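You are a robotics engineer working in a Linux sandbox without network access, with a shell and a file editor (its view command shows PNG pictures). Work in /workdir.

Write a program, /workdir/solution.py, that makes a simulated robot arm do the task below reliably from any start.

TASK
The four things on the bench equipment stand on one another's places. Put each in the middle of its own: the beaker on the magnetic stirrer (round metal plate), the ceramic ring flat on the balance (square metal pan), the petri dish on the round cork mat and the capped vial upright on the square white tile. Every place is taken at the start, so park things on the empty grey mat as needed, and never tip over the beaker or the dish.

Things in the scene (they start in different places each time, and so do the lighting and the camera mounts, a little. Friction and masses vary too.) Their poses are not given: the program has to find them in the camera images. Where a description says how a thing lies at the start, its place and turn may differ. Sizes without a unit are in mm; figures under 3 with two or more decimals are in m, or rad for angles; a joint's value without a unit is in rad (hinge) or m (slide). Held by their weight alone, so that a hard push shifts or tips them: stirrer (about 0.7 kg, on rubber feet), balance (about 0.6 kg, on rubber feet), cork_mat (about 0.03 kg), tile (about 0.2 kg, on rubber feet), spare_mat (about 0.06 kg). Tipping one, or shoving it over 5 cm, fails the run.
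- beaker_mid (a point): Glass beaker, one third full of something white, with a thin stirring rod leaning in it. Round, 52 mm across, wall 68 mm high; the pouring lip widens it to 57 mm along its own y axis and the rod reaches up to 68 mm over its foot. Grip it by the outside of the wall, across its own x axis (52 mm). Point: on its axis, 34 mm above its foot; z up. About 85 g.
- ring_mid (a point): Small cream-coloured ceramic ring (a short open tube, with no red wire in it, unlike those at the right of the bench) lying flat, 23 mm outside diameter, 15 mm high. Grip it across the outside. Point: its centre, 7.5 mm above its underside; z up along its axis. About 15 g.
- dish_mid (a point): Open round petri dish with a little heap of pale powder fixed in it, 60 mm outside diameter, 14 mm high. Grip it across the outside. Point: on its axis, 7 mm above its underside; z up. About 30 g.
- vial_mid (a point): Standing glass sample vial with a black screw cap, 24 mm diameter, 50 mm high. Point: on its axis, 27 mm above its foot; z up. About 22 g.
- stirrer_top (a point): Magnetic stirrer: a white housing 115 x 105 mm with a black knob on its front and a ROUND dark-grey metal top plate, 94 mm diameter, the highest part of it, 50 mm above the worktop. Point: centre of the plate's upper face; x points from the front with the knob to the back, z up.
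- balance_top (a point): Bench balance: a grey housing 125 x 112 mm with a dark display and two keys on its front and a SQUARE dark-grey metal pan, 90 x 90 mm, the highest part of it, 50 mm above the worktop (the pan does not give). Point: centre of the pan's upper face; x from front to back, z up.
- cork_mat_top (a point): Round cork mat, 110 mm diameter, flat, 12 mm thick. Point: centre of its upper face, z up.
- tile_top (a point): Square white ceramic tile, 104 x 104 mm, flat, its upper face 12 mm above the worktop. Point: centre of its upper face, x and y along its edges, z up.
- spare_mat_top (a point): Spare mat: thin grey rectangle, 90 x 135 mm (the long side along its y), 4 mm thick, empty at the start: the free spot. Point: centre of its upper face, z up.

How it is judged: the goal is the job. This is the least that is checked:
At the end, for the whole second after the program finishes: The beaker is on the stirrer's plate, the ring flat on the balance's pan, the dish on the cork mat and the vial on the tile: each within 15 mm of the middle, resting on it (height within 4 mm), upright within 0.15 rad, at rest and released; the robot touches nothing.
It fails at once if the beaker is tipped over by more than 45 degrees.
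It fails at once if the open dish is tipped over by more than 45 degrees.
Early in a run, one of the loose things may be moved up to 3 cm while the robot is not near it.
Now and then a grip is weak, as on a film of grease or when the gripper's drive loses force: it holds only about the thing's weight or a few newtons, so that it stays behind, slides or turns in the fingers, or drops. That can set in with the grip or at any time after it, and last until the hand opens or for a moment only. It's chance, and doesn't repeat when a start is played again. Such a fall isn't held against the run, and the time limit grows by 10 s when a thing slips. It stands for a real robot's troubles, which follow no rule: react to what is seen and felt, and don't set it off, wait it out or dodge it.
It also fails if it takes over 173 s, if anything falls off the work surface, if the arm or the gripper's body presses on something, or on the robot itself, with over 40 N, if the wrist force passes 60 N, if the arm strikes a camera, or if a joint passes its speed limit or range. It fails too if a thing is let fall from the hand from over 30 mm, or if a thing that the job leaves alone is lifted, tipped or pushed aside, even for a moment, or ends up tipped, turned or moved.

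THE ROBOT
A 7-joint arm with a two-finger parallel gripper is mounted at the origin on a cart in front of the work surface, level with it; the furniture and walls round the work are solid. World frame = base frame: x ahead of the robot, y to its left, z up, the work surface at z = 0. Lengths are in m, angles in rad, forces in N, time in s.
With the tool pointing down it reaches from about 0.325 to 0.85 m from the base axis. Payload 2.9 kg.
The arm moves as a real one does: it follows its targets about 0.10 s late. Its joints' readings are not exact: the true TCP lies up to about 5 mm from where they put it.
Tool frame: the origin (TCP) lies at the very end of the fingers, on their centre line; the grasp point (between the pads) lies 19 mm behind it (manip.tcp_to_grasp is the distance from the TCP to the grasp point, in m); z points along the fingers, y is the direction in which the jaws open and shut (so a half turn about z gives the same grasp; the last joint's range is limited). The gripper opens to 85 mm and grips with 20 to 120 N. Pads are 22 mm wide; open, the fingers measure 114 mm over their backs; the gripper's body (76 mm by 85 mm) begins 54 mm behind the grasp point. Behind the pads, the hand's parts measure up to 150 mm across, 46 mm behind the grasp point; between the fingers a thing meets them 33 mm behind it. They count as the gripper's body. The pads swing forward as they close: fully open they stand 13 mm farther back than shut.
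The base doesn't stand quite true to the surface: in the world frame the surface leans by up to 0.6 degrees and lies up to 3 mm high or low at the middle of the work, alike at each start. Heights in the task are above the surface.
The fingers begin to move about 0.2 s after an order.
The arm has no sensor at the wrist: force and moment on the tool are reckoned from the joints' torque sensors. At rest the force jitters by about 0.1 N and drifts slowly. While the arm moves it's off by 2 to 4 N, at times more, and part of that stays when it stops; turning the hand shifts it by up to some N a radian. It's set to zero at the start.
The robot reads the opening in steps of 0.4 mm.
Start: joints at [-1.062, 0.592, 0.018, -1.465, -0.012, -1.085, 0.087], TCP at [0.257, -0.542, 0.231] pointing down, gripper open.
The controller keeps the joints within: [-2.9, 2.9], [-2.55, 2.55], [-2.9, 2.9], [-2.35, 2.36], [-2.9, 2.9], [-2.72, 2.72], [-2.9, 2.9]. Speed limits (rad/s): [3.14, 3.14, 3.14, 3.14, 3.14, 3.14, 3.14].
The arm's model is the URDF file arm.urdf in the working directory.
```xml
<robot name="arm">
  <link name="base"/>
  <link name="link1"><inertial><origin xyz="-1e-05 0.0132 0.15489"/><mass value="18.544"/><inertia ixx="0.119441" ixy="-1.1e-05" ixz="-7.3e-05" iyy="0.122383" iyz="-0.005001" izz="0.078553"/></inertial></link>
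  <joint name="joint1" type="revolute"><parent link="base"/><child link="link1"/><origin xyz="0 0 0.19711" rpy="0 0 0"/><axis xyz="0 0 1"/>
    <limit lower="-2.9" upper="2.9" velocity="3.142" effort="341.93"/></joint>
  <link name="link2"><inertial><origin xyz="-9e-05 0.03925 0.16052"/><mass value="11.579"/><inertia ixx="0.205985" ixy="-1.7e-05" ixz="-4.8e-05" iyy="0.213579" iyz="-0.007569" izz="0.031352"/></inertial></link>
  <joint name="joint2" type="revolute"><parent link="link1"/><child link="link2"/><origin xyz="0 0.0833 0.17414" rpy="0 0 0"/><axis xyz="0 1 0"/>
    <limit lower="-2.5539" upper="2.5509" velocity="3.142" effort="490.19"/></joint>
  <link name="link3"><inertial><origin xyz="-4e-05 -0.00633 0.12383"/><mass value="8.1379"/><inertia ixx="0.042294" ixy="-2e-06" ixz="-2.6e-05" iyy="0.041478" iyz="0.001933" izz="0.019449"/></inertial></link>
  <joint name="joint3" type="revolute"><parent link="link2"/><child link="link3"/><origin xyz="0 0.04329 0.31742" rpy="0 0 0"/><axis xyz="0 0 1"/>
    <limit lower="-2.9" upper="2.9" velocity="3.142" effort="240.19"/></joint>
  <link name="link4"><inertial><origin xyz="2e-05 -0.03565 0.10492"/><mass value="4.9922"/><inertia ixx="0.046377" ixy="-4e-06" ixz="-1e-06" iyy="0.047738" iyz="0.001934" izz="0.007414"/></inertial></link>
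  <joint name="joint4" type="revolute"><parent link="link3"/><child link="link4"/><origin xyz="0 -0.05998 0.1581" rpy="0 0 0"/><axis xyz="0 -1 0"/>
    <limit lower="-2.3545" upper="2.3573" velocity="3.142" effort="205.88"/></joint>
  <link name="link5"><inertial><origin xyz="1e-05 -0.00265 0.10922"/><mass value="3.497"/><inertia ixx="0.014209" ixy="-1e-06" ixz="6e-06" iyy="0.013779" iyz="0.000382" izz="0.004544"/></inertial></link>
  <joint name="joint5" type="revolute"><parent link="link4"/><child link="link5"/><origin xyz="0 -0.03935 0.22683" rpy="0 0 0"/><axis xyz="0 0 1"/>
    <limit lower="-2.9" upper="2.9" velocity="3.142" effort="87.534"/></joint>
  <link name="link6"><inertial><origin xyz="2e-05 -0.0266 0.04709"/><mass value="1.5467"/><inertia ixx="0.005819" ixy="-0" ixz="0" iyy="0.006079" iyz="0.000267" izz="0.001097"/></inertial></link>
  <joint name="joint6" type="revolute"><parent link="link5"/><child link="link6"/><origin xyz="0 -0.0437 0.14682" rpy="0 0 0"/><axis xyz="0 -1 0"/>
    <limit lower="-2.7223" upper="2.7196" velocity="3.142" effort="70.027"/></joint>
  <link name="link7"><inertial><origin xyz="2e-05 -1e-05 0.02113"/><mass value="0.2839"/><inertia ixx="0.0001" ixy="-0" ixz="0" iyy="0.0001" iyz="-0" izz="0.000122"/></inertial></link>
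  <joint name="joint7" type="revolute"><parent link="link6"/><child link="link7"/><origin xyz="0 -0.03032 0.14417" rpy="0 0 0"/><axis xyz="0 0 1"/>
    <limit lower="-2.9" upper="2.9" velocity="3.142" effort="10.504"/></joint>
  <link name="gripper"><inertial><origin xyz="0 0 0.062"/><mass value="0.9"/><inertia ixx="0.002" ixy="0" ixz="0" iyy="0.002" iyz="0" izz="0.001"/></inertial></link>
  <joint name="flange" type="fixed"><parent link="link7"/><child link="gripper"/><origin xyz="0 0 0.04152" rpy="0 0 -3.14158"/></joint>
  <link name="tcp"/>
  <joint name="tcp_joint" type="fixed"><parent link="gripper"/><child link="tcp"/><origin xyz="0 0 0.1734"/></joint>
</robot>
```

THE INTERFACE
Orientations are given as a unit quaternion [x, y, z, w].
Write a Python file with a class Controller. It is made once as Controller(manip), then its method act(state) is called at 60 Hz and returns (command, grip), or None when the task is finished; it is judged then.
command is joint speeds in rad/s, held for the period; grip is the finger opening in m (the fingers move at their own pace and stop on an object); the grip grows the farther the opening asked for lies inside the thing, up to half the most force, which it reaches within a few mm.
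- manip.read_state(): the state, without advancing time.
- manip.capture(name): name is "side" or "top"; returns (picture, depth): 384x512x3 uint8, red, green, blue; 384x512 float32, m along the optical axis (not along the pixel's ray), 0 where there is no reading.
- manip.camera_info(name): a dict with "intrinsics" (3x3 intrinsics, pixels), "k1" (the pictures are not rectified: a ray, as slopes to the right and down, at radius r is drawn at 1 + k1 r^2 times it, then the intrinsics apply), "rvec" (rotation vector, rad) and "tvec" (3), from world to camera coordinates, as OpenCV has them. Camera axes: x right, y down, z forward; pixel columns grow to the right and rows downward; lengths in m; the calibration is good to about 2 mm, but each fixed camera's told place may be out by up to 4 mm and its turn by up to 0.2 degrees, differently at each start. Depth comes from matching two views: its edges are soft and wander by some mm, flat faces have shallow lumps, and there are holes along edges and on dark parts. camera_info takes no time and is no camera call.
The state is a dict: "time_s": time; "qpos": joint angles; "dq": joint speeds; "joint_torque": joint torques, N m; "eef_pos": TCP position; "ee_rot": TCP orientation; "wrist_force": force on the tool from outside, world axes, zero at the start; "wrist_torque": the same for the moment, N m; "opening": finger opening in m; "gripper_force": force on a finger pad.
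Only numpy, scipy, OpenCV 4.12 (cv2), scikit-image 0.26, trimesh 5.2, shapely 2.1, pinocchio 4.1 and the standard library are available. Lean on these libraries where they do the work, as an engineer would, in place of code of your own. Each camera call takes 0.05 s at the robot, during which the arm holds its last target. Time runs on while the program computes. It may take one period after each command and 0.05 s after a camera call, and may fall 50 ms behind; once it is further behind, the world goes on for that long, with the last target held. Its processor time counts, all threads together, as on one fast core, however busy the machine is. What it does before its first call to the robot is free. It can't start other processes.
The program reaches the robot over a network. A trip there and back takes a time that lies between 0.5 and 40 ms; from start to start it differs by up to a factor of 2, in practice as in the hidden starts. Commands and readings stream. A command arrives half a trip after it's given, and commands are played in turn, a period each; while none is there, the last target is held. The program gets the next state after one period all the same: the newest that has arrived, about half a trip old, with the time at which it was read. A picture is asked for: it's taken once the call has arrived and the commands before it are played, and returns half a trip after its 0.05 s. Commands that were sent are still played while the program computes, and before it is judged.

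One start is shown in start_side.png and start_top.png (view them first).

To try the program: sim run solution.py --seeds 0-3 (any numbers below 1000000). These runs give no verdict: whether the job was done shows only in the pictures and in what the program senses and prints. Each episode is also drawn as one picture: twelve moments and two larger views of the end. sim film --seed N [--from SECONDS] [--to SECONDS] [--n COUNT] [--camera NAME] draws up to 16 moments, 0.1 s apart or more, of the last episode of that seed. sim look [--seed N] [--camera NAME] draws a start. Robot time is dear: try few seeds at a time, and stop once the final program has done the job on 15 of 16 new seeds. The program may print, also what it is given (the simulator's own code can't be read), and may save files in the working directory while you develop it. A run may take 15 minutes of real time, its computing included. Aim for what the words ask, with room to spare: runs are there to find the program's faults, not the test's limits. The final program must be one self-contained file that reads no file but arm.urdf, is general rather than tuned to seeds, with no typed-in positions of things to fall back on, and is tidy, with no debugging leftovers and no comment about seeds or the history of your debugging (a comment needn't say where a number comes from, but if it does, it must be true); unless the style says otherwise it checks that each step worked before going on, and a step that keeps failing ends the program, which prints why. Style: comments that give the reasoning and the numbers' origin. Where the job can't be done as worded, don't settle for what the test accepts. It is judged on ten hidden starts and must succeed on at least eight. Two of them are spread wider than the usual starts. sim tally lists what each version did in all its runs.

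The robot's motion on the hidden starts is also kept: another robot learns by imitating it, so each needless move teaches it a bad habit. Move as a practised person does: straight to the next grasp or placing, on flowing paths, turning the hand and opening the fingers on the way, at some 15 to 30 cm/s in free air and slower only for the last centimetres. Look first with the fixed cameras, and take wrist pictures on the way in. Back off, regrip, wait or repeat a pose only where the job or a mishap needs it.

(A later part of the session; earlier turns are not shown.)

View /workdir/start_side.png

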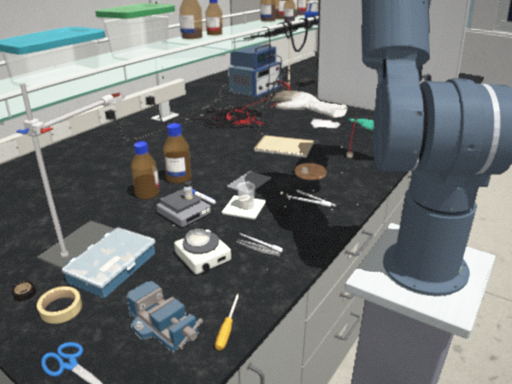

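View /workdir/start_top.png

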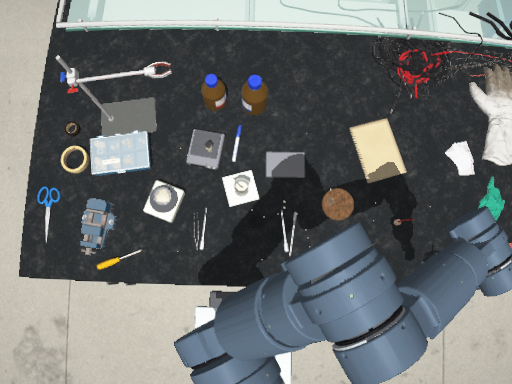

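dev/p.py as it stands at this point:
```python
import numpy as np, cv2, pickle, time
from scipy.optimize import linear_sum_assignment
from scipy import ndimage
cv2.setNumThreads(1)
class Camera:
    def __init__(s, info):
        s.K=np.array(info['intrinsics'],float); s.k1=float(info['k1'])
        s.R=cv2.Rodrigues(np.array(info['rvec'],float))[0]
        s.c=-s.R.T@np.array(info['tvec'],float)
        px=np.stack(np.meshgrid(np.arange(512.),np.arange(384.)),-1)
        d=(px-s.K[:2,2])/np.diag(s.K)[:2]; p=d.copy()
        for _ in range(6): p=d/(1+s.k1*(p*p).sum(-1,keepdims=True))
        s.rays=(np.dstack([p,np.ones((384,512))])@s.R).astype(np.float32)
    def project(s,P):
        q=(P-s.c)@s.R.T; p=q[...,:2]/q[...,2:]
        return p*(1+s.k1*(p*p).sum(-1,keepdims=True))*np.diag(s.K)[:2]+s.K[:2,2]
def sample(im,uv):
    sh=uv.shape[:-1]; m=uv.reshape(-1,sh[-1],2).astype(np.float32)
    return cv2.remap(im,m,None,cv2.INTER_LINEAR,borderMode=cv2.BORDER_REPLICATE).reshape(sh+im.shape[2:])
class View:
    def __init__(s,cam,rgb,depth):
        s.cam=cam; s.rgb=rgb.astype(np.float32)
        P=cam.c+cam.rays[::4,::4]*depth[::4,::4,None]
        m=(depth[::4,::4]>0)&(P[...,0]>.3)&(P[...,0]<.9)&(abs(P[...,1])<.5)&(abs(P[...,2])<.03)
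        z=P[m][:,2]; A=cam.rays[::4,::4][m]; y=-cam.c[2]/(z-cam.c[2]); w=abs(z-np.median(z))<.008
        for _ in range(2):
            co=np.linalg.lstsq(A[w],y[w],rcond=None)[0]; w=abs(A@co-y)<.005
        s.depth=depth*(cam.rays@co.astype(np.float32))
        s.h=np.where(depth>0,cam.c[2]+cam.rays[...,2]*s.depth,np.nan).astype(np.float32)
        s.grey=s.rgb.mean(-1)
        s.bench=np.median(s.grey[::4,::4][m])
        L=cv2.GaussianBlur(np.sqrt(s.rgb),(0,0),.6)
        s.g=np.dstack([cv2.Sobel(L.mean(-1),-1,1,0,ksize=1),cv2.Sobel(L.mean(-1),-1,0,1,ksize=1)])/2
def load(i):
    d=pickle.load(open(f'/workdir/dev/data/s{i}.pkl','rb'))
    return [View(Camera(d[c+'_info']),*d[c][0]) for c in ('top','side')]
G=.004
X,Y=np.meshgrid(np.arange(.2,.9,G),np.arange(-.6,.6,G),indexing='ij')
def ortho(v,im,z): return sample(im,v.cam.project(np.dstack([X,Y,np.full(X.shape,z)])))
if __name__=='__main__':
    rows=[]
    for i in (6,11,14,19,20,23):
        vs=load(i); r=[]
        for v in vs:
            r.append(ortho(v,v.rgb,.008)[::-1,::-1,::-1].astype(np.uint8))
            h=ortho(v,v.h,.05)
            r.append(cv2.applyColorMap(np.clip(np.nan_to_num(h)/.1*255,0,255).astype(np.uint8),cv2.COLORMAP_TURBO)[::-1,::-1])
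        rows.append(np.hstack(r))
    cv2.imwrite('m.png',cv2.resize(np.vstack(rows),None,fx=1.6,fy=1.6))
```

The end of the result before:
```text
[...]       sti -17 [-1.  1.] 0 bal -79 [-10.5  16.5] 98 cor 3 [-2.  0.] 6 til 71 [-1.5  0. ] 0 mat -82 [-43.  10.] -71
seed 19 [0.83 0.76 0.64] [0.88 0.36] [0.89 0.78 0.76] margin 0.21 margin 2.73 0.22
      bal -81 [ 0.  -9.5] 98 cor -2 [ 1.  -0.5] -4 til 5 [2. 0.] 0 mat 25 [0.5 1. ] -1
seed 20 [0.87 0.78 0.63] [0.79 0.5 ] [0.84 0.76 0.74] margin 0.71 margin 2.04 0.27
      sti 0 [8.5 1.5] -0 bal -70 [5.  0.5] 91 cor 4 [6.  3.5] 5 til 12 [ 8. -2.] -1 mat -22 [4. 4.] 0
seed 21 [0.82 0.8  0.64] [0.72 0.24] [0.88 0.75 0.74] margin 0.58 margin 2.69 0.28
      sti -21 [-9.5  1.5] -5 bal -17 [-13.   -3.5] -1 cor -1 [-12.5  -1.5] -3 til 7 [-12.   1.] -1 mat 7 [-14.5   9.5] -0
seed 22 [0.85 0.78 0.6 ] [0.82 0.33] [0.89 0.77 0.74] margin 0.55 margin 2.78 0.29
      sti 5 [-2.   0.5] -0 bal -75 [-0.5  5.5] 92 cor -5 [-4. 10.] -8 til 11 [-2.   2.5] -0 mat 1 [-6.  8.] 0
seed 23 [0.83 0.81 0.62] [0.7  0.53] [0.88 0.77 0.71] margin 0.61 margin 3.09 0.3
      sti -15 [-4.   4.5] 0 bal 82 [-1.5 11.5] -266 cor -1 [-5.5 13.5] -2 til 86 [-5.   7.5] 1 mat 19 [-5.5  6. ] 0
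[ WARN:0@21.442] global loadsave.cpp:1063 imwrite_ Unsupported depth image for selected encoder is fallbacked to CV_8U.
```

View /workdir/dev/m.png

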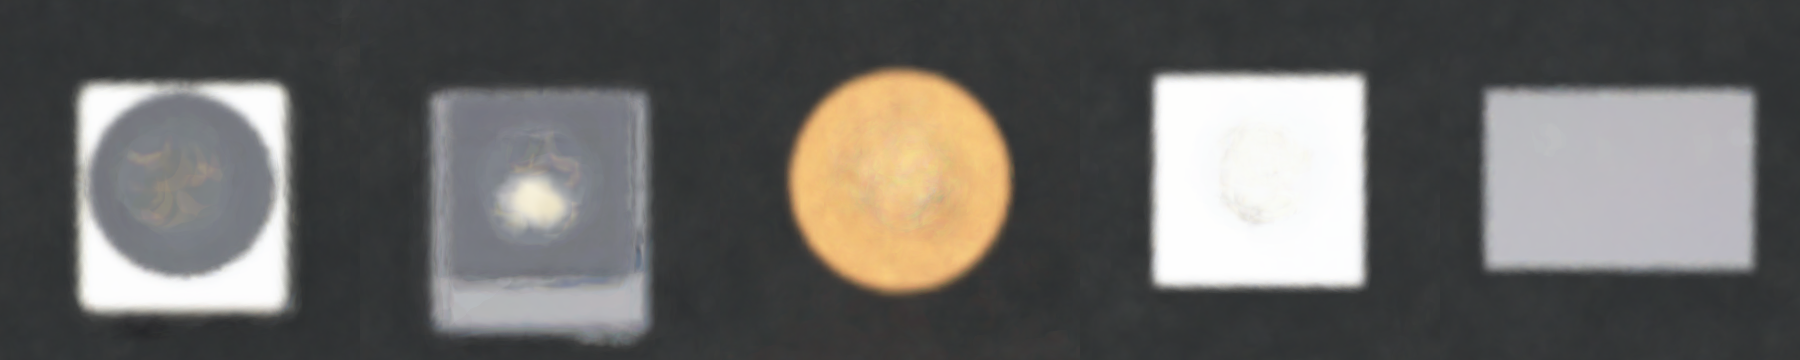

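```bash
cd /workdir/dev; cat > exp1_t.py <<'E'
import numpy as np, pinocchio as pin, pickle, os
from scipy.spatial.transform import Rotation as Ro
ST=__ST__
DT=1/60
def down(yaw): return Ro.from_euler('z',yaw).as_matrix()@np.diag([1.,-1,-1])
class Controller:
    def __init__(s,m):
        s.M=pin.buildModelFromUrdf('arm.urdf');s.D=s.M.createData();s.f=s.M.getFrameId('tcp')
        s.m=m;s.g=s.run();s.log=[];s.pics=[];s.grip=.085;s.tag=''
        c=np.array(m.camera_info('top')['tvec']); s.seed=min(ST,key=lambda k:np.abs(np.array(ST[k][0])-c).sum()); s.st=ST[s.seed][1]
    def fk(s,q):
        pin.framesForwardKinematics(s.M,s.D,q);T=s.D.oMf[s.f];return T.translation.copy(),T.rotation.copy()
    def step(s,p,R):
        q=s.q.copy()
        for _ in range(3):
            p0,R0=s.fk(q);J=pin.computeFrameJacobian(s.M,s.D,q,s.f,pin.LOCAL_WORLD_ALIGNED)
            q+=np.linalg.lstsq(np.vstack([J,[0,0,.1,0,0,0,0]]),np.r_[p-p0,pin.log3(R@R0.T),-.002*q[2]],rcond=None)[0]
        v=(q-s.q)/DT;s.q=q;s.p=p;s.R=R;return v
    def go(s,p,yaw,T):
        p0,R0=s.p,s.R;w=pin.log3(down(yaw)@R0.T);n=int(T*60)
        for i in range(1,n+1):
            t=i/n;u=t**3*(10-15*t+6*t*t)
            yield s.step(p0+(np.array(p)-p0)*u,pin.exp3(w*u)@R0)
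    def wait(s,T):
        for i in range(int(T*60)): yield np.zeros(7)
    def pic(s):
        s.pics.append((s.s,{c:s.m.capture(c) for c in ('top','side')}))
    def touch(s,v):
        s.tag='touch';f0=None
        for i in range(400):
            if i==15:f0=s.s['wrist_force'][2]
            if f0 is not None and s.s['wrist_force'][2]-f0>6:break
            yield s.step(s.p-[0,0,v*DT],s.R)
        s.tag='hold';yield from s.wait(.4)
        print('touch',s.s['eef_pos'].round(4),s.s['wrist_force'].round(1),f0,s.s['opening'])
        s.tag=''
    def run(s):
        s.q=s.s['qpos'].copy();s.p,s.R=s.fk(s.q)
        yield from s.wait(.2)
        m=s.st['mat']
        yield from s.go([m[0],m[1],.22],0,3.);yield from s.wait(.4);s.pic()
        s.grip=.07
        yield from s.go([m[0],m[1],.035],0,1.);yield from s.wait(.4);s.pic()
        yield from s.touch(.02)
        s.grip=.0
        yield from s.go([m[0],m[1],.035],.6,.6);yield from s.wait(.4);s.pic()
        yield from s.touch(.02)
        s.grip=.085
        yield from s.go([m[0],m[1],.2],-.9,1.2);yield from s.wait(.4);s.pic()
    def act(s,st):
        s.s=st;v=next(s.g,None)
        if v is None:
            pickle.dump((s.log,s.pics,{c:s.m.camera_info(c) for c in ('top','side')}),open(f'/workdir/dev/data/e1_{s.seed}.pkl','wb'));return None
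        s.log.append((st,s.q.copy(),s.p.copy(),s.grip,s.tag));return v,s.grip
E
python3 - <<'E'
import pickle,numpy as np
r=pickle.load(open('st.pkl','rb'));ST={}
for i in r:
    d=pickle.load(open(f'data/s{i}.pkl','rb'))
    ST[i]=(list(map(float,d['top_info']['tvec'])),{n:(p[0] if p[0] is not None else p[1]).round(4).tolist() for n,p in r[i].items()})
print(ST[5],ST[14])
open('exp1.py','w').write(open('exp1_t.py').read().replace('__ST__',repr(ST)))
E
cd ..; time sim run dev/exp1.py --seeds 5; sim run dev/exp1.py --seeds 14
```

```text
([-0.013068420263298457, 0.5144824523376479, 1.361164676604477], {'stirrer': [0.4885, -0.297, 6.1087], 'balance': [0.6595, -0.164, 5.969], 'cork': [0.467, 0.3065, -0.0785], 'tile': [0.6375, 0.1745, 0.2443], 'mat': [0.5085, -0.007, -0.0175]}) ([-0.0033197883492842575, 0.5244380611782662, 1.3259338559821192], {'stirrer': [0.4365, 0.026, 0.2618], 'balance': [0.4275, -0.2585, 0.1658], 'cork': [0.5325, 0.252, 0.0785], 'tile': [0.58, 0.064, 0.0175], 'mat': [0.644, -0.168, 0.0087]})
seed 5: ran (14.93 s)
  peaks (forces smoothed over 0.04 s; joint_speed as a share of its limit): {'wrist_N': 51.0, 'joint_speed': 0.73}
  printed:
    touch [ 0.5157 -0.0076 -0.0075] [-7.5  2.1 43. ] 0.6428968266418109 0.070122
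    touch [ 5.177e-01 -8.100e-03  2.000e-04] [-7.4  3.  47.1] 1.2150394961681334 0.0
seed 5 drawn, picture: /workdir/pics/film_25_5.png
1 run
seed 14: ran (15.12 s)
  peaks (forces smoothed over 0.04 s; joint_speed as a share of its limit): {'wrist_N': 31.5, 'joint_speed': 0.73}
  printed:
    touch [ 0.6504 -0.1714 -0.0077] [-5.2  2.6 22.4] -0.1864024320141906 0.070122
    touch [ 6.515e-01 -1.716e-01 -2.000e-04] [-3.8  4.3 24.6] 0.043254833590936015 0.0
seed 14 drawn, picture: /workdir/pics/film_26_14.png
1 run

real	0m42.386s
user	0m0.031s
sys	0m0.008s
```

View /workdir/pics/film_25_5.png

```bash
cd /workdir/dev; cat > a1.py <<'E'
from p import *
import pinocchio as pin
np.set_printoptions(linewidth=200,suppress=True,precision=4)
M=pin.buildModelFromUrdf('../arm.urdf');D=M.createData()
rows=[]
for seed in (5,14):
    log,pics,info=pickle.load(open(f'data/e1_{seed}.pkl','rb'))
    t=np.array([l[0]['time_s'] for l in log]);q=np.array([l[0]['qpos'] for l in log]);qc=np.array([l[1] for l in log])
    print(seed,'dt',np.unique(np.diff(t).round(4),return_counts=True))
    for i in list(range(0,14,2))+list(range(14,len(log),22)):
        s=log[i][0];print(f'{t[i]:.2f}',log[i][4],(s['eef_pos']-log[i][2])*1e3,(q[i]-qc[i])*1e3,s['wrist_force'].round(1),round(s['opening'],4))
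    for i in range(len(log)):
        if log[i][4]=='hold' and log[i-1][4]=='touch':
            for j in range(i-8,i+16,1): print(f'   {t[j]:.3f} cmd {log[j][2][2]*1e3:.2f} z {log[j][0]["eef_pos"][2]*1e3:.2f}',log[j][0]['wrist_force'].round(1))
            break
    for c,(w,hh) in (('side',(45,75)),('top',(45,30))):
      r=[]
      for st,im in pics:
        cam=Camera(info[c]);u=cam.project(st['eef_pos']);x,y=u.round().astype(int)
        a=cv2.resize(im[c][0][y-hh:y+20,x-w:x+w,::-1],None,fx=5,fy=5,interpolation=cv2.INTER_CUBIC)
        cv2.circle(a,(int((u[0]-x+w+.5)*5),int((u[1]-y+hh+.5)*5)),3,(0,0,255),-1);r.append(a)
      rows.append(np.hstack(r))
cv2.imwrite('m.png',np.vstack(rows))
E
python3 a1.py
```

View /workdir/dev/m.png

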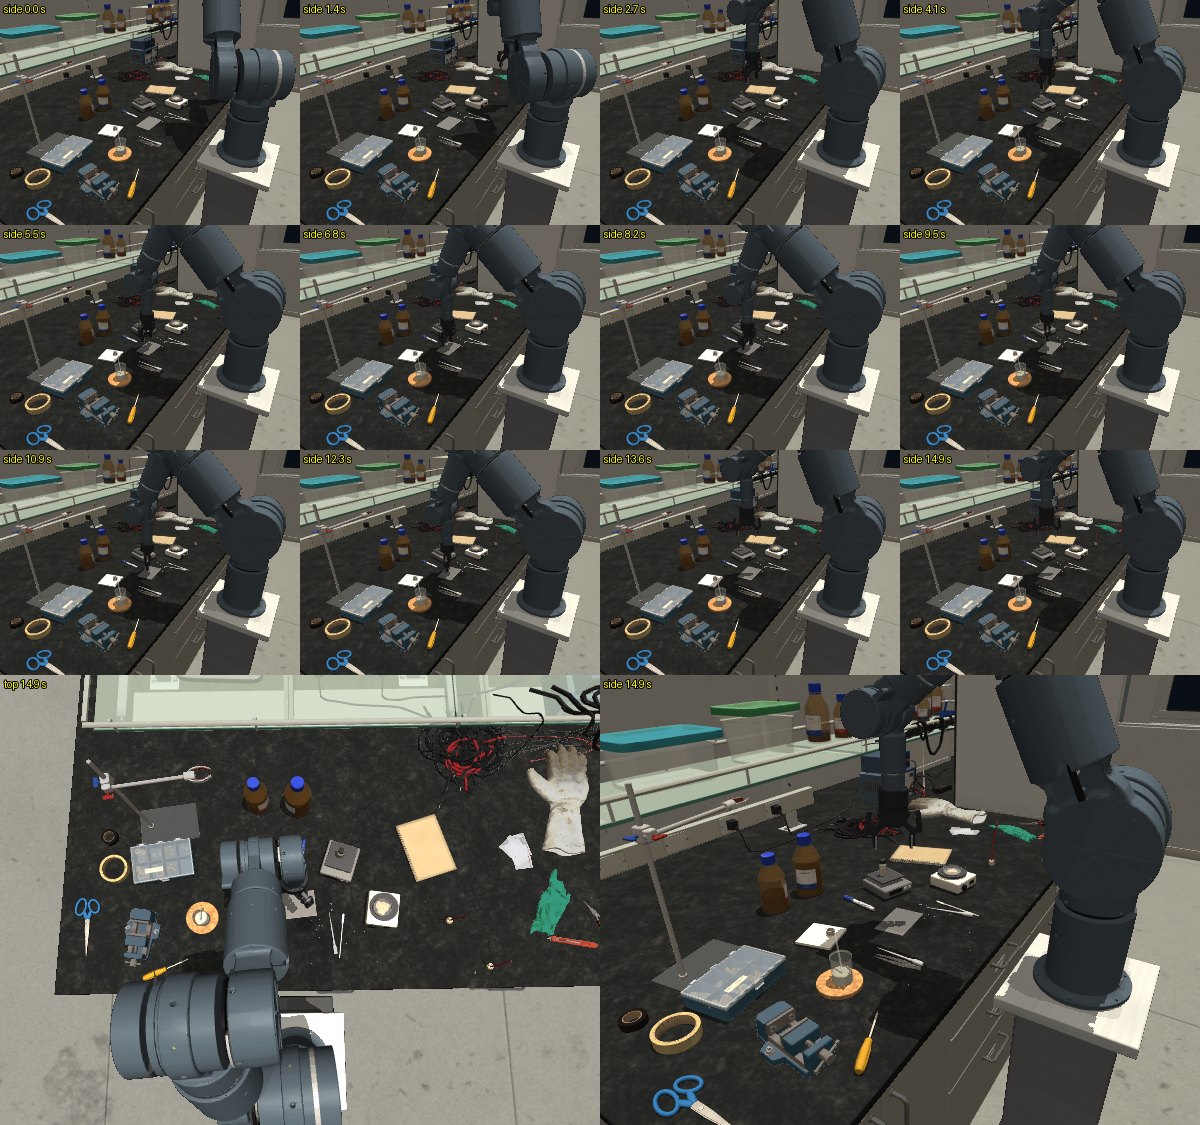

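```text
5 dt (array([0.0083, 0.0166, 0.0167, 0.1416, 0.15  ]), array([  1, 260, 522,   1,   2]))
0.00  [0. 0. 0.] [0. 0. 0. 0. 0. 0. 0.] [0. 0. 0.] 0.0856
0.03  [-0.1849 -0.1784  0.1679] [-0.1894 -0.175  -0.196   0.1268 -0.0762  0.0067  0.0034] [-0.3 -0.4  0.2] 0.0856
0.06  [-0.1624 -0.3501  0.4506] [-0.1824 -0.5165 -0.2883  0.3376 -0.128   0.0261  0.0038] [-0.4 -0.4  0.3] 0.0856
0.09  [ 0.0911 -0.2896  0.505 ] [ 0.0618 -0.6169 -0.1311  0.3772 -0.0794  0.0416  0.0034] [-0.  -0.5  0.4] 0.0856
0.12  [ 0.2663 -0.1047  0.317 ] [ 0.2443 -0.4152  0.0646  0.2369 -0.0065  0.0376  0.002 ] [ 0.2 -0.1  0.4] 0.0856
0.16  [ 0.1734 -0.0283  0.144 ] [ 0.1623 -0.1951  0.0656  0.1087  0.0092  0.0193  0.0003] [ 0.1 -0.2  0.1] 0.0856
0.19  [-0.0559 -0.1304  0.1682] [-0.8046 -0.5507  1.076  -0.3361 -0.7909  0.103   0.6025] [ 0.  -0.3  0.4] 0.0856
0.23  [-0.1569 -0.2884  0.3274] [-2.2851 -1.3558  3.1069 -1.0122 -2.2053  0.2559  1.7048] [-0.3 -0.5  0.5] 0.0852
0.59  [-4.944  -9.7471  2.7185] [-15.6959   6.9032   2.3846  20.8047  -4.1262 -11.3986   5.9283] [-0.8  0.3 -1.1] 0.0848
0.96  [ -8.7401 -27.2141   8.7951] [-38.1491  14.7637  -0.9464  53.0119  -2.0556 -21.7749   9.6808] [-0.5 -2.1  0.1] 0.0848
1.32  [-14.239  -40.9541   9.3015] [-72.1618  18.6402  -1.6545  60.8978  -1.8519 -24.4477   4.5253] [-0.3 -1.6  0.1] 0.0848
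1.69  [-15.8023 -46.4746   9.8016] [-98.1294   2.7017  -1.8421  36.6438  -1.4872 -14.2473 -12.6235] [ 0.1 -2.   0.5] 0.0848
2.06  [-13.003 -41.184   9.984] [-90.9016 -20.8023  -1.7337   0.649   -0.5048  -0.5762 -14.0271] [-0.  -2.4 -0.4] 0.0848
2.42  [ -7.8356 -26.8646  12.4889] [-55.6349 -42.3383  -1.6098 -26.5887   1.2328  17.0527  -5.4545] [-1.  -2.4  1. ] 0.0848
2.79  [  0.1886 -10.0283  11.6961] [-19.7722 -32.2171  -1.4874 -14.7395   2.3857  13.3429  -0.5098] [-1.1 -2.9  1. ] 0.0848
3.16  [ 4.6375 -0.3587  7.1088] [ -1.3449 -11.2796  -1.4727   4.6019   2.556    1.8769   1.1551] [-0.5 -2.4  0.2] 0.0848
3.52  [ 5.2104 -0.8804  7.6515] [ -0.5    -10.9059  -1.587    6.338   -0.6812   0.2817   0.364 ] [-0.8 -2.5 -0.3] 0.0848
4.02  [ 7.1865 -1.5022 36.2647] [ -0.3331 -46.1213  -2.9251  42.8663  -1.2017 -71.3869  -0.3591] [-0.6 -2.4  2.7] 0.075
4.38  [ 9.9214 -0.5244 48.8016] [  0.6359 -80.0101  -2.3711  34.6643  -1.2301 -97.3287  -0.356 ] [-0.5 -2.3  2. ] 0.0701
4.75  [ 7.5951 -0.4907  4.889 ] [ 0.494  -3.8539 -1.8201 14.2521 -1.3448 -9.3763 -0.3584] [ 0.3 -2.7  0.5] 0.0701
5.12 touch [ 6.4433 -0.6807  4.7105] [ 0.5681 -5.8379 -2.0384  7.7377 -1.3971 -2.0264 -0.3577] [ 0.1 -2.3  0.9] 0.0701
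5.62 touch [11.0009 -0.3352 14.0076] [  0.6962 -24.2436  -2.1602   6.9968  -1.4401  -5.2094  -0.3558] [ 0.2 -3.3  0.7] 0.0701
5.98 touch [ 8.7211 -0.4624  9.6063] [  0.6383 -15.609   -2.0204   7.5255  -1.444   -5.016   -0.3583] [ 0.6 -2.6  1.6] 0.0701
6.35 touch [ 7.7785 -0.5126  9.1161] [  0.655  -15.2336  -1.989    6.0865  -1.4676  -4.9205  -0.3568] [ 0.7 -2.7  1.3] 0.0701
6.72 touch [ 7.8759 -0.4745  9.0291] [  0.6707 -15.1387  -1.9493   6.0405  -1.479   -4.8414  -0.3594] [ 0.9 -2.8  1.3] 0.0701
7.08 touch [ 7.7989 -0.4589  8.9525] [  0.6754 -15.1657  -1.9141   5.6835  -1.4949  -4.7653  -0.3591] [ 0.4 -2.6  0.8] 0.0701
7.45 touch [ 7.5047 -0.4665  8.8312] [  0.6743 -15.1985  -1.8846   5.014   -1.5108  -4.6896  -0.3582] [-0.5 -3.   0.6] 0.0701
7.82 hold [ 7.1786 -0.5275  8.3083] [  0.7788 -14.2887  -2.0344   4.6508  -1.478   -4.2065   0.4074] [-4.8 -1.  17.4] 0.0701
8.18  [ 7.2488 -0.5935  8.1364] [  1.0751 -13.7756  -2.4022   4.9225  -1.4316  -3.9236   0.7176] [-7.5  2.1 43. ] 0.0701
8.55  [  5.9341  -0.7838 -21.7417] [  0.1274  45.011   -1.8037   4.7261  -1.2667  52.6619 224.103 ] [-1.9 -2.6 -2.3] 0.0498
8.92  [ 7.9872 -0.975   2.271 ] [ 0.2307 -2.0834 -2.411   4.4103 -1.4994 12.1735  6.947 ] [-0.6 -4.3  0.5] 0.0
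9.42 touch [ 7.3923 -0.6399  8.612 ] [  0.6107 -14.1808  -2.1197   5.7846  -1.4456  -3.4198   0.3884] [-0.1 -3.4  1.4] 0.0
9.78 touch [ 8.7706 -1.1093 13.3286] [ -0.584  -22.9038  -2.0556   7.4129  -1.4374 -11.1413   0.088 ] [ 0.2 -3.3  1.9] 0.0
10.15 touch [ 8.5098 -1.0981  9.4895] [ -0.5781 -15.2788  -2.0032   7.9077  -1.4492  -6.1048   0.0217] [ 0.6 -3.3  1. ] 0.0
10.52 touch [ 9.0946 -1.0306  9.4323] [ -0.5706 -15.164   -1.9687   8.0974  -1.4641  -5.1142   0.0075] [ 0.4 -2.4  0.8] 0.0
10.88 touch [ 9.2306 -1.0043  9.3638] [ -0.5711 -15.1457  -1.938    7.9734  -1.4817  -4.8642   0.0052] [ 0.2 -3.2  1.8] 0.0
11.25 touch [ 9.1101 -0.998   9.2656] [ -0.5714 -15.1754  -1.9087   7.5288  -1.4973  -4.7536   0.0055] [ 0.7 -3.3  1.4] 0.0
11.62 hold [ 9.1448 -1.1405  8.8835] [ -0.1375 -14.2218  -2.4933   7.84    -1.5233  -4.4102   0.0573] [-6.5  3.1 44.8] 0.0
11.98  [ 9.1514 -1.1436  7.8115] [ -0.1034 -12.0577  -2.5246   7.9659  -1.5341  -2.348   -7.5716] [-7.5  3.1 47.1] 0.0
12.35  [  7.1677  -1.7734 -35.3856] [  -1.3232   71.5334   -2.2762    3.1894   -1.5626   80.9487 -229.6127] [-0.7 -3.4 -1.1] 0.0332
12.72  [  2.6369  -2.2377 -36.2578] [  -1.0036   56.5482   -2.8832  -31.1024   -1.3514   97.9746 -256.6736] [-0.3 -2.2  0.7] 0.0844
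13.08  [ 3.6023 -1.7905 -1.1883] [ -0.473   -0.6246  -2.8379  -6.3472  -1.1456  20.9802 -27.5223] [ 0.6 -0.8  0.1] 0.0848
13.45  [ 4.4995 -1.6457  4.9164] [-0.5118 -6.7652 -2.7017  4.0589 -1.0642  3.3517 -0.9864] [ 0.3 -1.7 -1.3] 0.0848
   7.650 cmd -13.33 z -4.59 [-0.2 -2.6  0.4]
   7.667 cmd -13.67 z -4.93 [-0.4 -2.6  0.3]
   7.683 cmd -14.00 z -5.27 [-0.4 -2.8  0.4]
   7.700 cmd -14.33 z -5.61 [-0.3 -2.9  0.4]
   7.717 cmd -14.67 z -5.95 [-0.6 -2.8  0.3]
   7.733 cmd -15.00 z -6.30 [-0.5 -2.8  0.4]
   7.750 cmd -15.33 z -6.64 [-0.4 -2.8  0.5]
   7.767 cmd -15.67 z -6.98 [-0.4 -2.8  0.6]
   7.783 cmd -15.67 z -7.31 [-0.8 -2.   9.4]
   7.800 cmd -15.67 z -7.41 [-4.6  0.8 26.8]
   7.817 cmd -15.67 z -7.36 [-4.8 -1.  17.4]
   7.833 cmd -15.67 z -7.39 [-3.6  0.3 21.7]
   7.850 cmd -15.67 z -7.46 [-5.4  0.5 33.5]
   7.867 cmd -15.67 z -7.50 [-7.7  1.2 40.4]
   7.883 cmd -15.67 z -7.52 [-7.6  2.3 43.8]
   7.900 cmd -15.67 z -7.51 [-7.3  2.6 41.9]
   7.917 cmd -15.67 z -7.51 [-7.3  2.3 41.7]
   7.933 cmd -15.67 z -7.52 [-7.6  2.2 43.6]
   7.950 cmd -15.67 z -7.52 [-7.8  2.1 43.8]
   7.967 cmd -15.67 z -7.52 [-7.3  2.2 42.8]
   7.983 cmd -15.67 z -7.52 [-7.4  2.3 42.4]
   8.000 cmd -15.67 z -7.52 [-7.5  2.4 42.9]
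   8.017 cmd -15.67 z -7.52 [-7.6  2.4 43.5]
   8.033 cmd -15.67 z -7.52 [-7.6  2.3 43.3]
14 dt (array([0.0166, 0.0167, 0.1333, 0.1334]), array([266, 531,   2,   1]))
0.00  [-0.  0. -0.] [0. 0. 0. 0. 0. 0. 0.] [0. 0. 0.] 0.0856
0.03  [-0.2105 -0.237   0.2462] [-0.2199 -0.2664 -0.2406  0.1837 -0.1     0.0088  0.0013] [-0.  -0.1  0.3] 0.0856
0.07  [-0.1106 -0.356   0.4937] [-0.1328 -0.5779 -0.2664  0.3649 -0.1276  0.031   0.0022] [ 0.1 -0.2  0.7] 0.0856
0.10  [ 0.1547 -0.2437  0.4742] [ 0.128  -0.5906 -0.0723  0.3504 -0.0639  0.0397 -0.0026] [ 0.6 -0.   0.5] 0.0856
0.13  [ 0.2689 -0.0659  0.2611] [ 0.2502 -0.3499  0.0901  0.1932  0.0041  0.0302 -0.0017] [0.6 0.1 0.1] 0.0856
0.17  [ 0.119  -0.0385  0.1292] [ 0.1105 -0.1704  0.0352  0.0968 -0.0041  0.0139 -0.0037] [ 0.4  0.1 -0.1] 0.0856
0.20  [-0.0976 -0.167   0.2045] [-0.8454 -0.5904  1.0343 -0.3127 -0.8106  0.1019  0.5976] [0.3 0.2 0. ] 0.0856
0.23  [-0.1467 -0.2955  0.3628] [-2.2704 -1.419   3.1044 -1.0206 -2.2114  0.2723  1.6985] [ 0.  -0.2  0.3] 0.0852
0.60  [-6.5147 -7.3956  2.7484] [-15.5695   0.7123   2.0193   9.5428  -4.104   -4.7091   4.9163] [ 0.2  0.3 -1.1] 0.0848
0.97  [-13.0349 -20.0331   9.5055] [-36.0276  -1.3127  -0.9845  26.3185  -1.8843 -10.2982   8.7689] [-0.5 -1.1 -2. ] 0.0848
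1.33  [-21.6172 -28.0602   9.4565] [-59.2408  -5.7146  -1.4947  18.6465  -1.5244  -7.3621  11.494 ] [-0.4  0.5  0.6] 0.0848
1.70  [-26.2415 -29.9828   9.9007] [-67.6069 -22.9433  -1.3197 -10.4789  -1.1022   3.793   14.6162] [-0.  -0.5 -0.4] 0.0848
2.07  [-20.9132 -27.298   13.8298] [-54.7929 -45.4736  -1.1262 -40.8235  -0.0535  27.6396  19.2421] [-0.7 -0.1  0.8] 0.0848
2.43  [-12.2312 -17.4881  13.3567] [-31.6055 -44.4604  -0.8202 -43.7524   1.1808  30.2868  18.0098] [-1.2  1.8 -0.3] 0.0848
2.80  [-1.9721 -6.9726 11.3306] [-11.3009 -26.4791  -0.6597 -17.6125   1.8734  14.4138   8.677 ] [-0.3 -1.1 -0.1] 0.0848
3.17  [ 3.9378 -2.014   9.2989] [ -0.8791 -11.2174  -2.2445   4.8735   2.0112   1.513    0.5307] [-0.8  0.3 -0.8] 0.0848
3.53  [ 4.0979 -2.8007  9.8671] [ -0.5193 -10.9808  -2.3853   6.3756  -0.7105   0.166   -0.0292] [-0.4  0.2 -0.6] 0.0848
4.02  [ 5.6748 -3.3569 37.913 ] [ -0.4119 -34.4406  -2.5788  42.9471  -1.3398 -59.4145  -0.0309] [-0.6  0.7  2.7] 0.0739
4.38  [ 7.3249 -3.4028 48.0152] [ -0.4905 -57.6054  -2.0553  31.0217  -1.2393 -72.5231  -0.033 ] [ 0.7  0.4 -0.3] 0.0701
4.75  [ 5.7676 -2.912   7.2295] [-0.5343 -5.761  -1.6853 11.0415 -1.257  -6.4029 -0.0314] [-0.   0.7 -0.5] 0.0701
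5.12 touch [ 6.1206 -1.9906  7.1759] [ 1.0384 -7.1116 -1.7865  7.5319 -1.3224 -1.4172 -0.0313] [ 0.5  0.8 -0. ] 0.0701
5.60 touch [ 8.5184 -2.642  14.3058] [  0.8916 -18.0151  -1.9237   6.8998  -1.3704  -3.7363  -0.0307] [ 0.5 -0.1 -0.7] 0.0701
5.97 touch [ 8.3473 -2.5328 13.2882] [  0.9395 -16.4495  -1.8581   7.116   -1.3672  -3.6202  -0.03  ] [ 1.5 -0.6  0.5] 0.0701
6.33 touch [ 6.9428 -2.2691 11.2617] [  0.9387 -13.9623  -1.8515   5.9084  -1.373   -3.5438  -0.0301] [ 0.8 -0.4  1.2] 0.0701
6.70 touch [ 6.9087 -2.2777 11.0604] [  0.9168 -13.7673  -1.8427   5.704   -1.3951  -3.4354  -0.0315] [0.6 0.2 1. ] 0.0701
7.07 touch [ 6.828  -2.2505 10.9542] [  0.9176 -13.787   -1.8207   5.3256  -1.408   -3.3811  -0.0311] [-0.2 -0.4  0.2] 0.0701
7.43 touch [ 6.5628 -2.1857 10.7781] [  0.9234 -13.8238  -1.8008   4.6356  -1.4174  -3.3198  -0.0329] [-0.2 -0.5  0.3] 0.0701
7.80 touch [ 5.9628 -2.6363 10.5239] [  0.0832 -13.86    -1.7819   3.6366  -1.4281  -3.2477  -0.0298] [-0.5 -0.5 -0.3] 0.0701
8.17 hold [ 6.4331 -3.39   10.2886] [ -0.4644 -12.7025  -2.2086   5.4449  -1.4261  -3.3882  -0.9815] [-5.1  2.4 22.4] 0.0701
8.53  [ 8.741  -2.4723 -9.5886] [ -0.0687  18.5782  -0.9392   9.6691  -0.5871  27.8172 165.5085] [-0.4  9.3 32.6] 0.0656
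8.90  [ 8.5442 -4.5523  1.3409] [-1.1765  1.3887 -2.5581  6.2376 -1.6034 17.0724 28.1072] [-0.4  0.4  0.2] 0.0106
9.27  [ 5.8886 -3.3523  5.8009] [-0.7527 -5.793  -2.0259  5.5771 -1.4093  3.4696  0.1209] [ 0.2  0.7 -0.5] 0.0
9.75 touch [ 6.3701 -3.3302 15.6546] [ -0.6901 -20.3622  -1.9394   6.2436  -1.3664 -10.0668   0.0111] [-0.3  0.5 -0. ] 0.0
10.12 touch [ 6.4973 -3.3499 12.1122] [ -0.7245 -14.8584  -1.8947   6.7664  -1.3719  -5.9209   0.0007] [-0.2  1.1  0.7] 0.0
10.48 touch [ 7.2457 -3.3876 11.5692] [ -0.6044 -13.9217  -1.8579   7.1104  -1.3858  -3.9379   0.0017] [-0.2  0.4  0.7] 0.0
10.85 touch [ 7.4337 -3.3801 11.4186] [ -0.5754 -13.7528  -1.8212   7.0508  -1.3928  -3.5264   0.0005] [-0.3  0.6  0.7] 0.0
11.22 touch [ 7.3821 -3.3893 11.3221] [ -0.602  -13.7854  -1.818    6.6798  -1.4039  -3.4014   0.0026] [-0.4  1.   0.4] 0.0
11.58 touch [ 7.1299 -3.3448 11.1475] [ -0.6134 -13.8236  -1.8059   6.0026  -1.418   -3.326    0.0015] [0.1 0.7 0.4] 0.0
11.95 hold [ 7.4742 -3.5487 10.8449] [ -0.2983 -12.9292  -2.2562   6.8302  -1.6035  -2.8386   0.0938] [-3.8  4.3 24.5] 0.0
12.32  [ 7.5044 -3.6128 -0.4911] [ -0.3112   4.6067  -2.2652   7.9669  -1.7755  13.6598 -67.8509] [-3.9  3.3 23.8] 0.0004
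12.68  [  4.4743  -2.3193 -41.7428] [  -0.2202   58.8912   -1.5073   -9.9066   -1.1971   78.921  -268.2819] [ 0.2  1.1 -1.2] 0.0543
13.05  [  7.2654  -3.8702 -19.084 ] [  -0.7467   21.3086   -2.5166  -16.3052   -1.3261   58.2684 -162.5432] [-0.1  0.6 -0.2] 0.0848
13.42  [ 5.015  -3.3733  2.7129] [-0.8508 -1.2351 -2.3902  4.3918 -1.177   9.4101 -4.3518] [-1.   1.3 -0.7] 0.0848
   7.750 cmd -15.67 z -5.11 [ 0.   0.1 -0.2]
   7.767 cmd -16.00 z -5.46 [-0.  -0.2 -0.1]
   7.783 cmd -16.33 z -5.80 [-0.2 -0.4 -0.2]
   7.800 cmd -16.67 z -6.14 [-0.5 -0.5 -0.3]
   7.817 cmd -17.00 z -6.48 [-0.5 -0.5 -0.4]
   7.833 cmd -17.33 z -6.82 [-0.5 -0.6 -0.1]
   7.850 cmd -17.67 z -7.17 [-0.3 -0.7  0. ]
   7.867 cmd -18.00 z -7.51 [-0.2 -0.1  3.5]
   7.883 cmd -18.00 z -7.69 [-2.   1.9 17.9]
   7.900 cmd -18.00 z -7.61 [-3.4  1.5 11.8]
   7.917 cmd -18.00 z -7.58 [-1.4  0.6 10.1]
   7.933 cmd -18.00 z -7.65 [-2.6  1.  15.8]
   7.950 cmd -18.00 z -7.72 [-3.9  1.5 23.4]
   7.967 cmd -18.00 z -7.74 [-4.9  2.1 25.1]
   7.983 cmd -18.00 z -7.73 [-5.3  2.7 24.1]
   8.000 cmd -18.00 z -7.73 [-5.9  3.1 23.4]
   8.017 cmd -18.00 z -7.74 [-6.4  3.4 24.5]
   8.033 cmd -18.00 z -7.75 [-6.9  3.6 25.6]
   8.050 cmd -18.00 z -7.74 [-6.4  3.  24.6]
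   8.067 cmd -18.00 z -7.71 [-5.5  2.1 22.1]
   8.083 cmd -18.00 z -7.70 [-5.   1.8 21.3]
   8.100 cmd -18.00 z -7.72 [-5.3  2.2 22.9]
   8.117 cmd -18.00 z -7.72 [-5.2  2.6 23.5]
   8.133 cmd -18.00 z -7.71 [-5.3  2.8 22.2]
```

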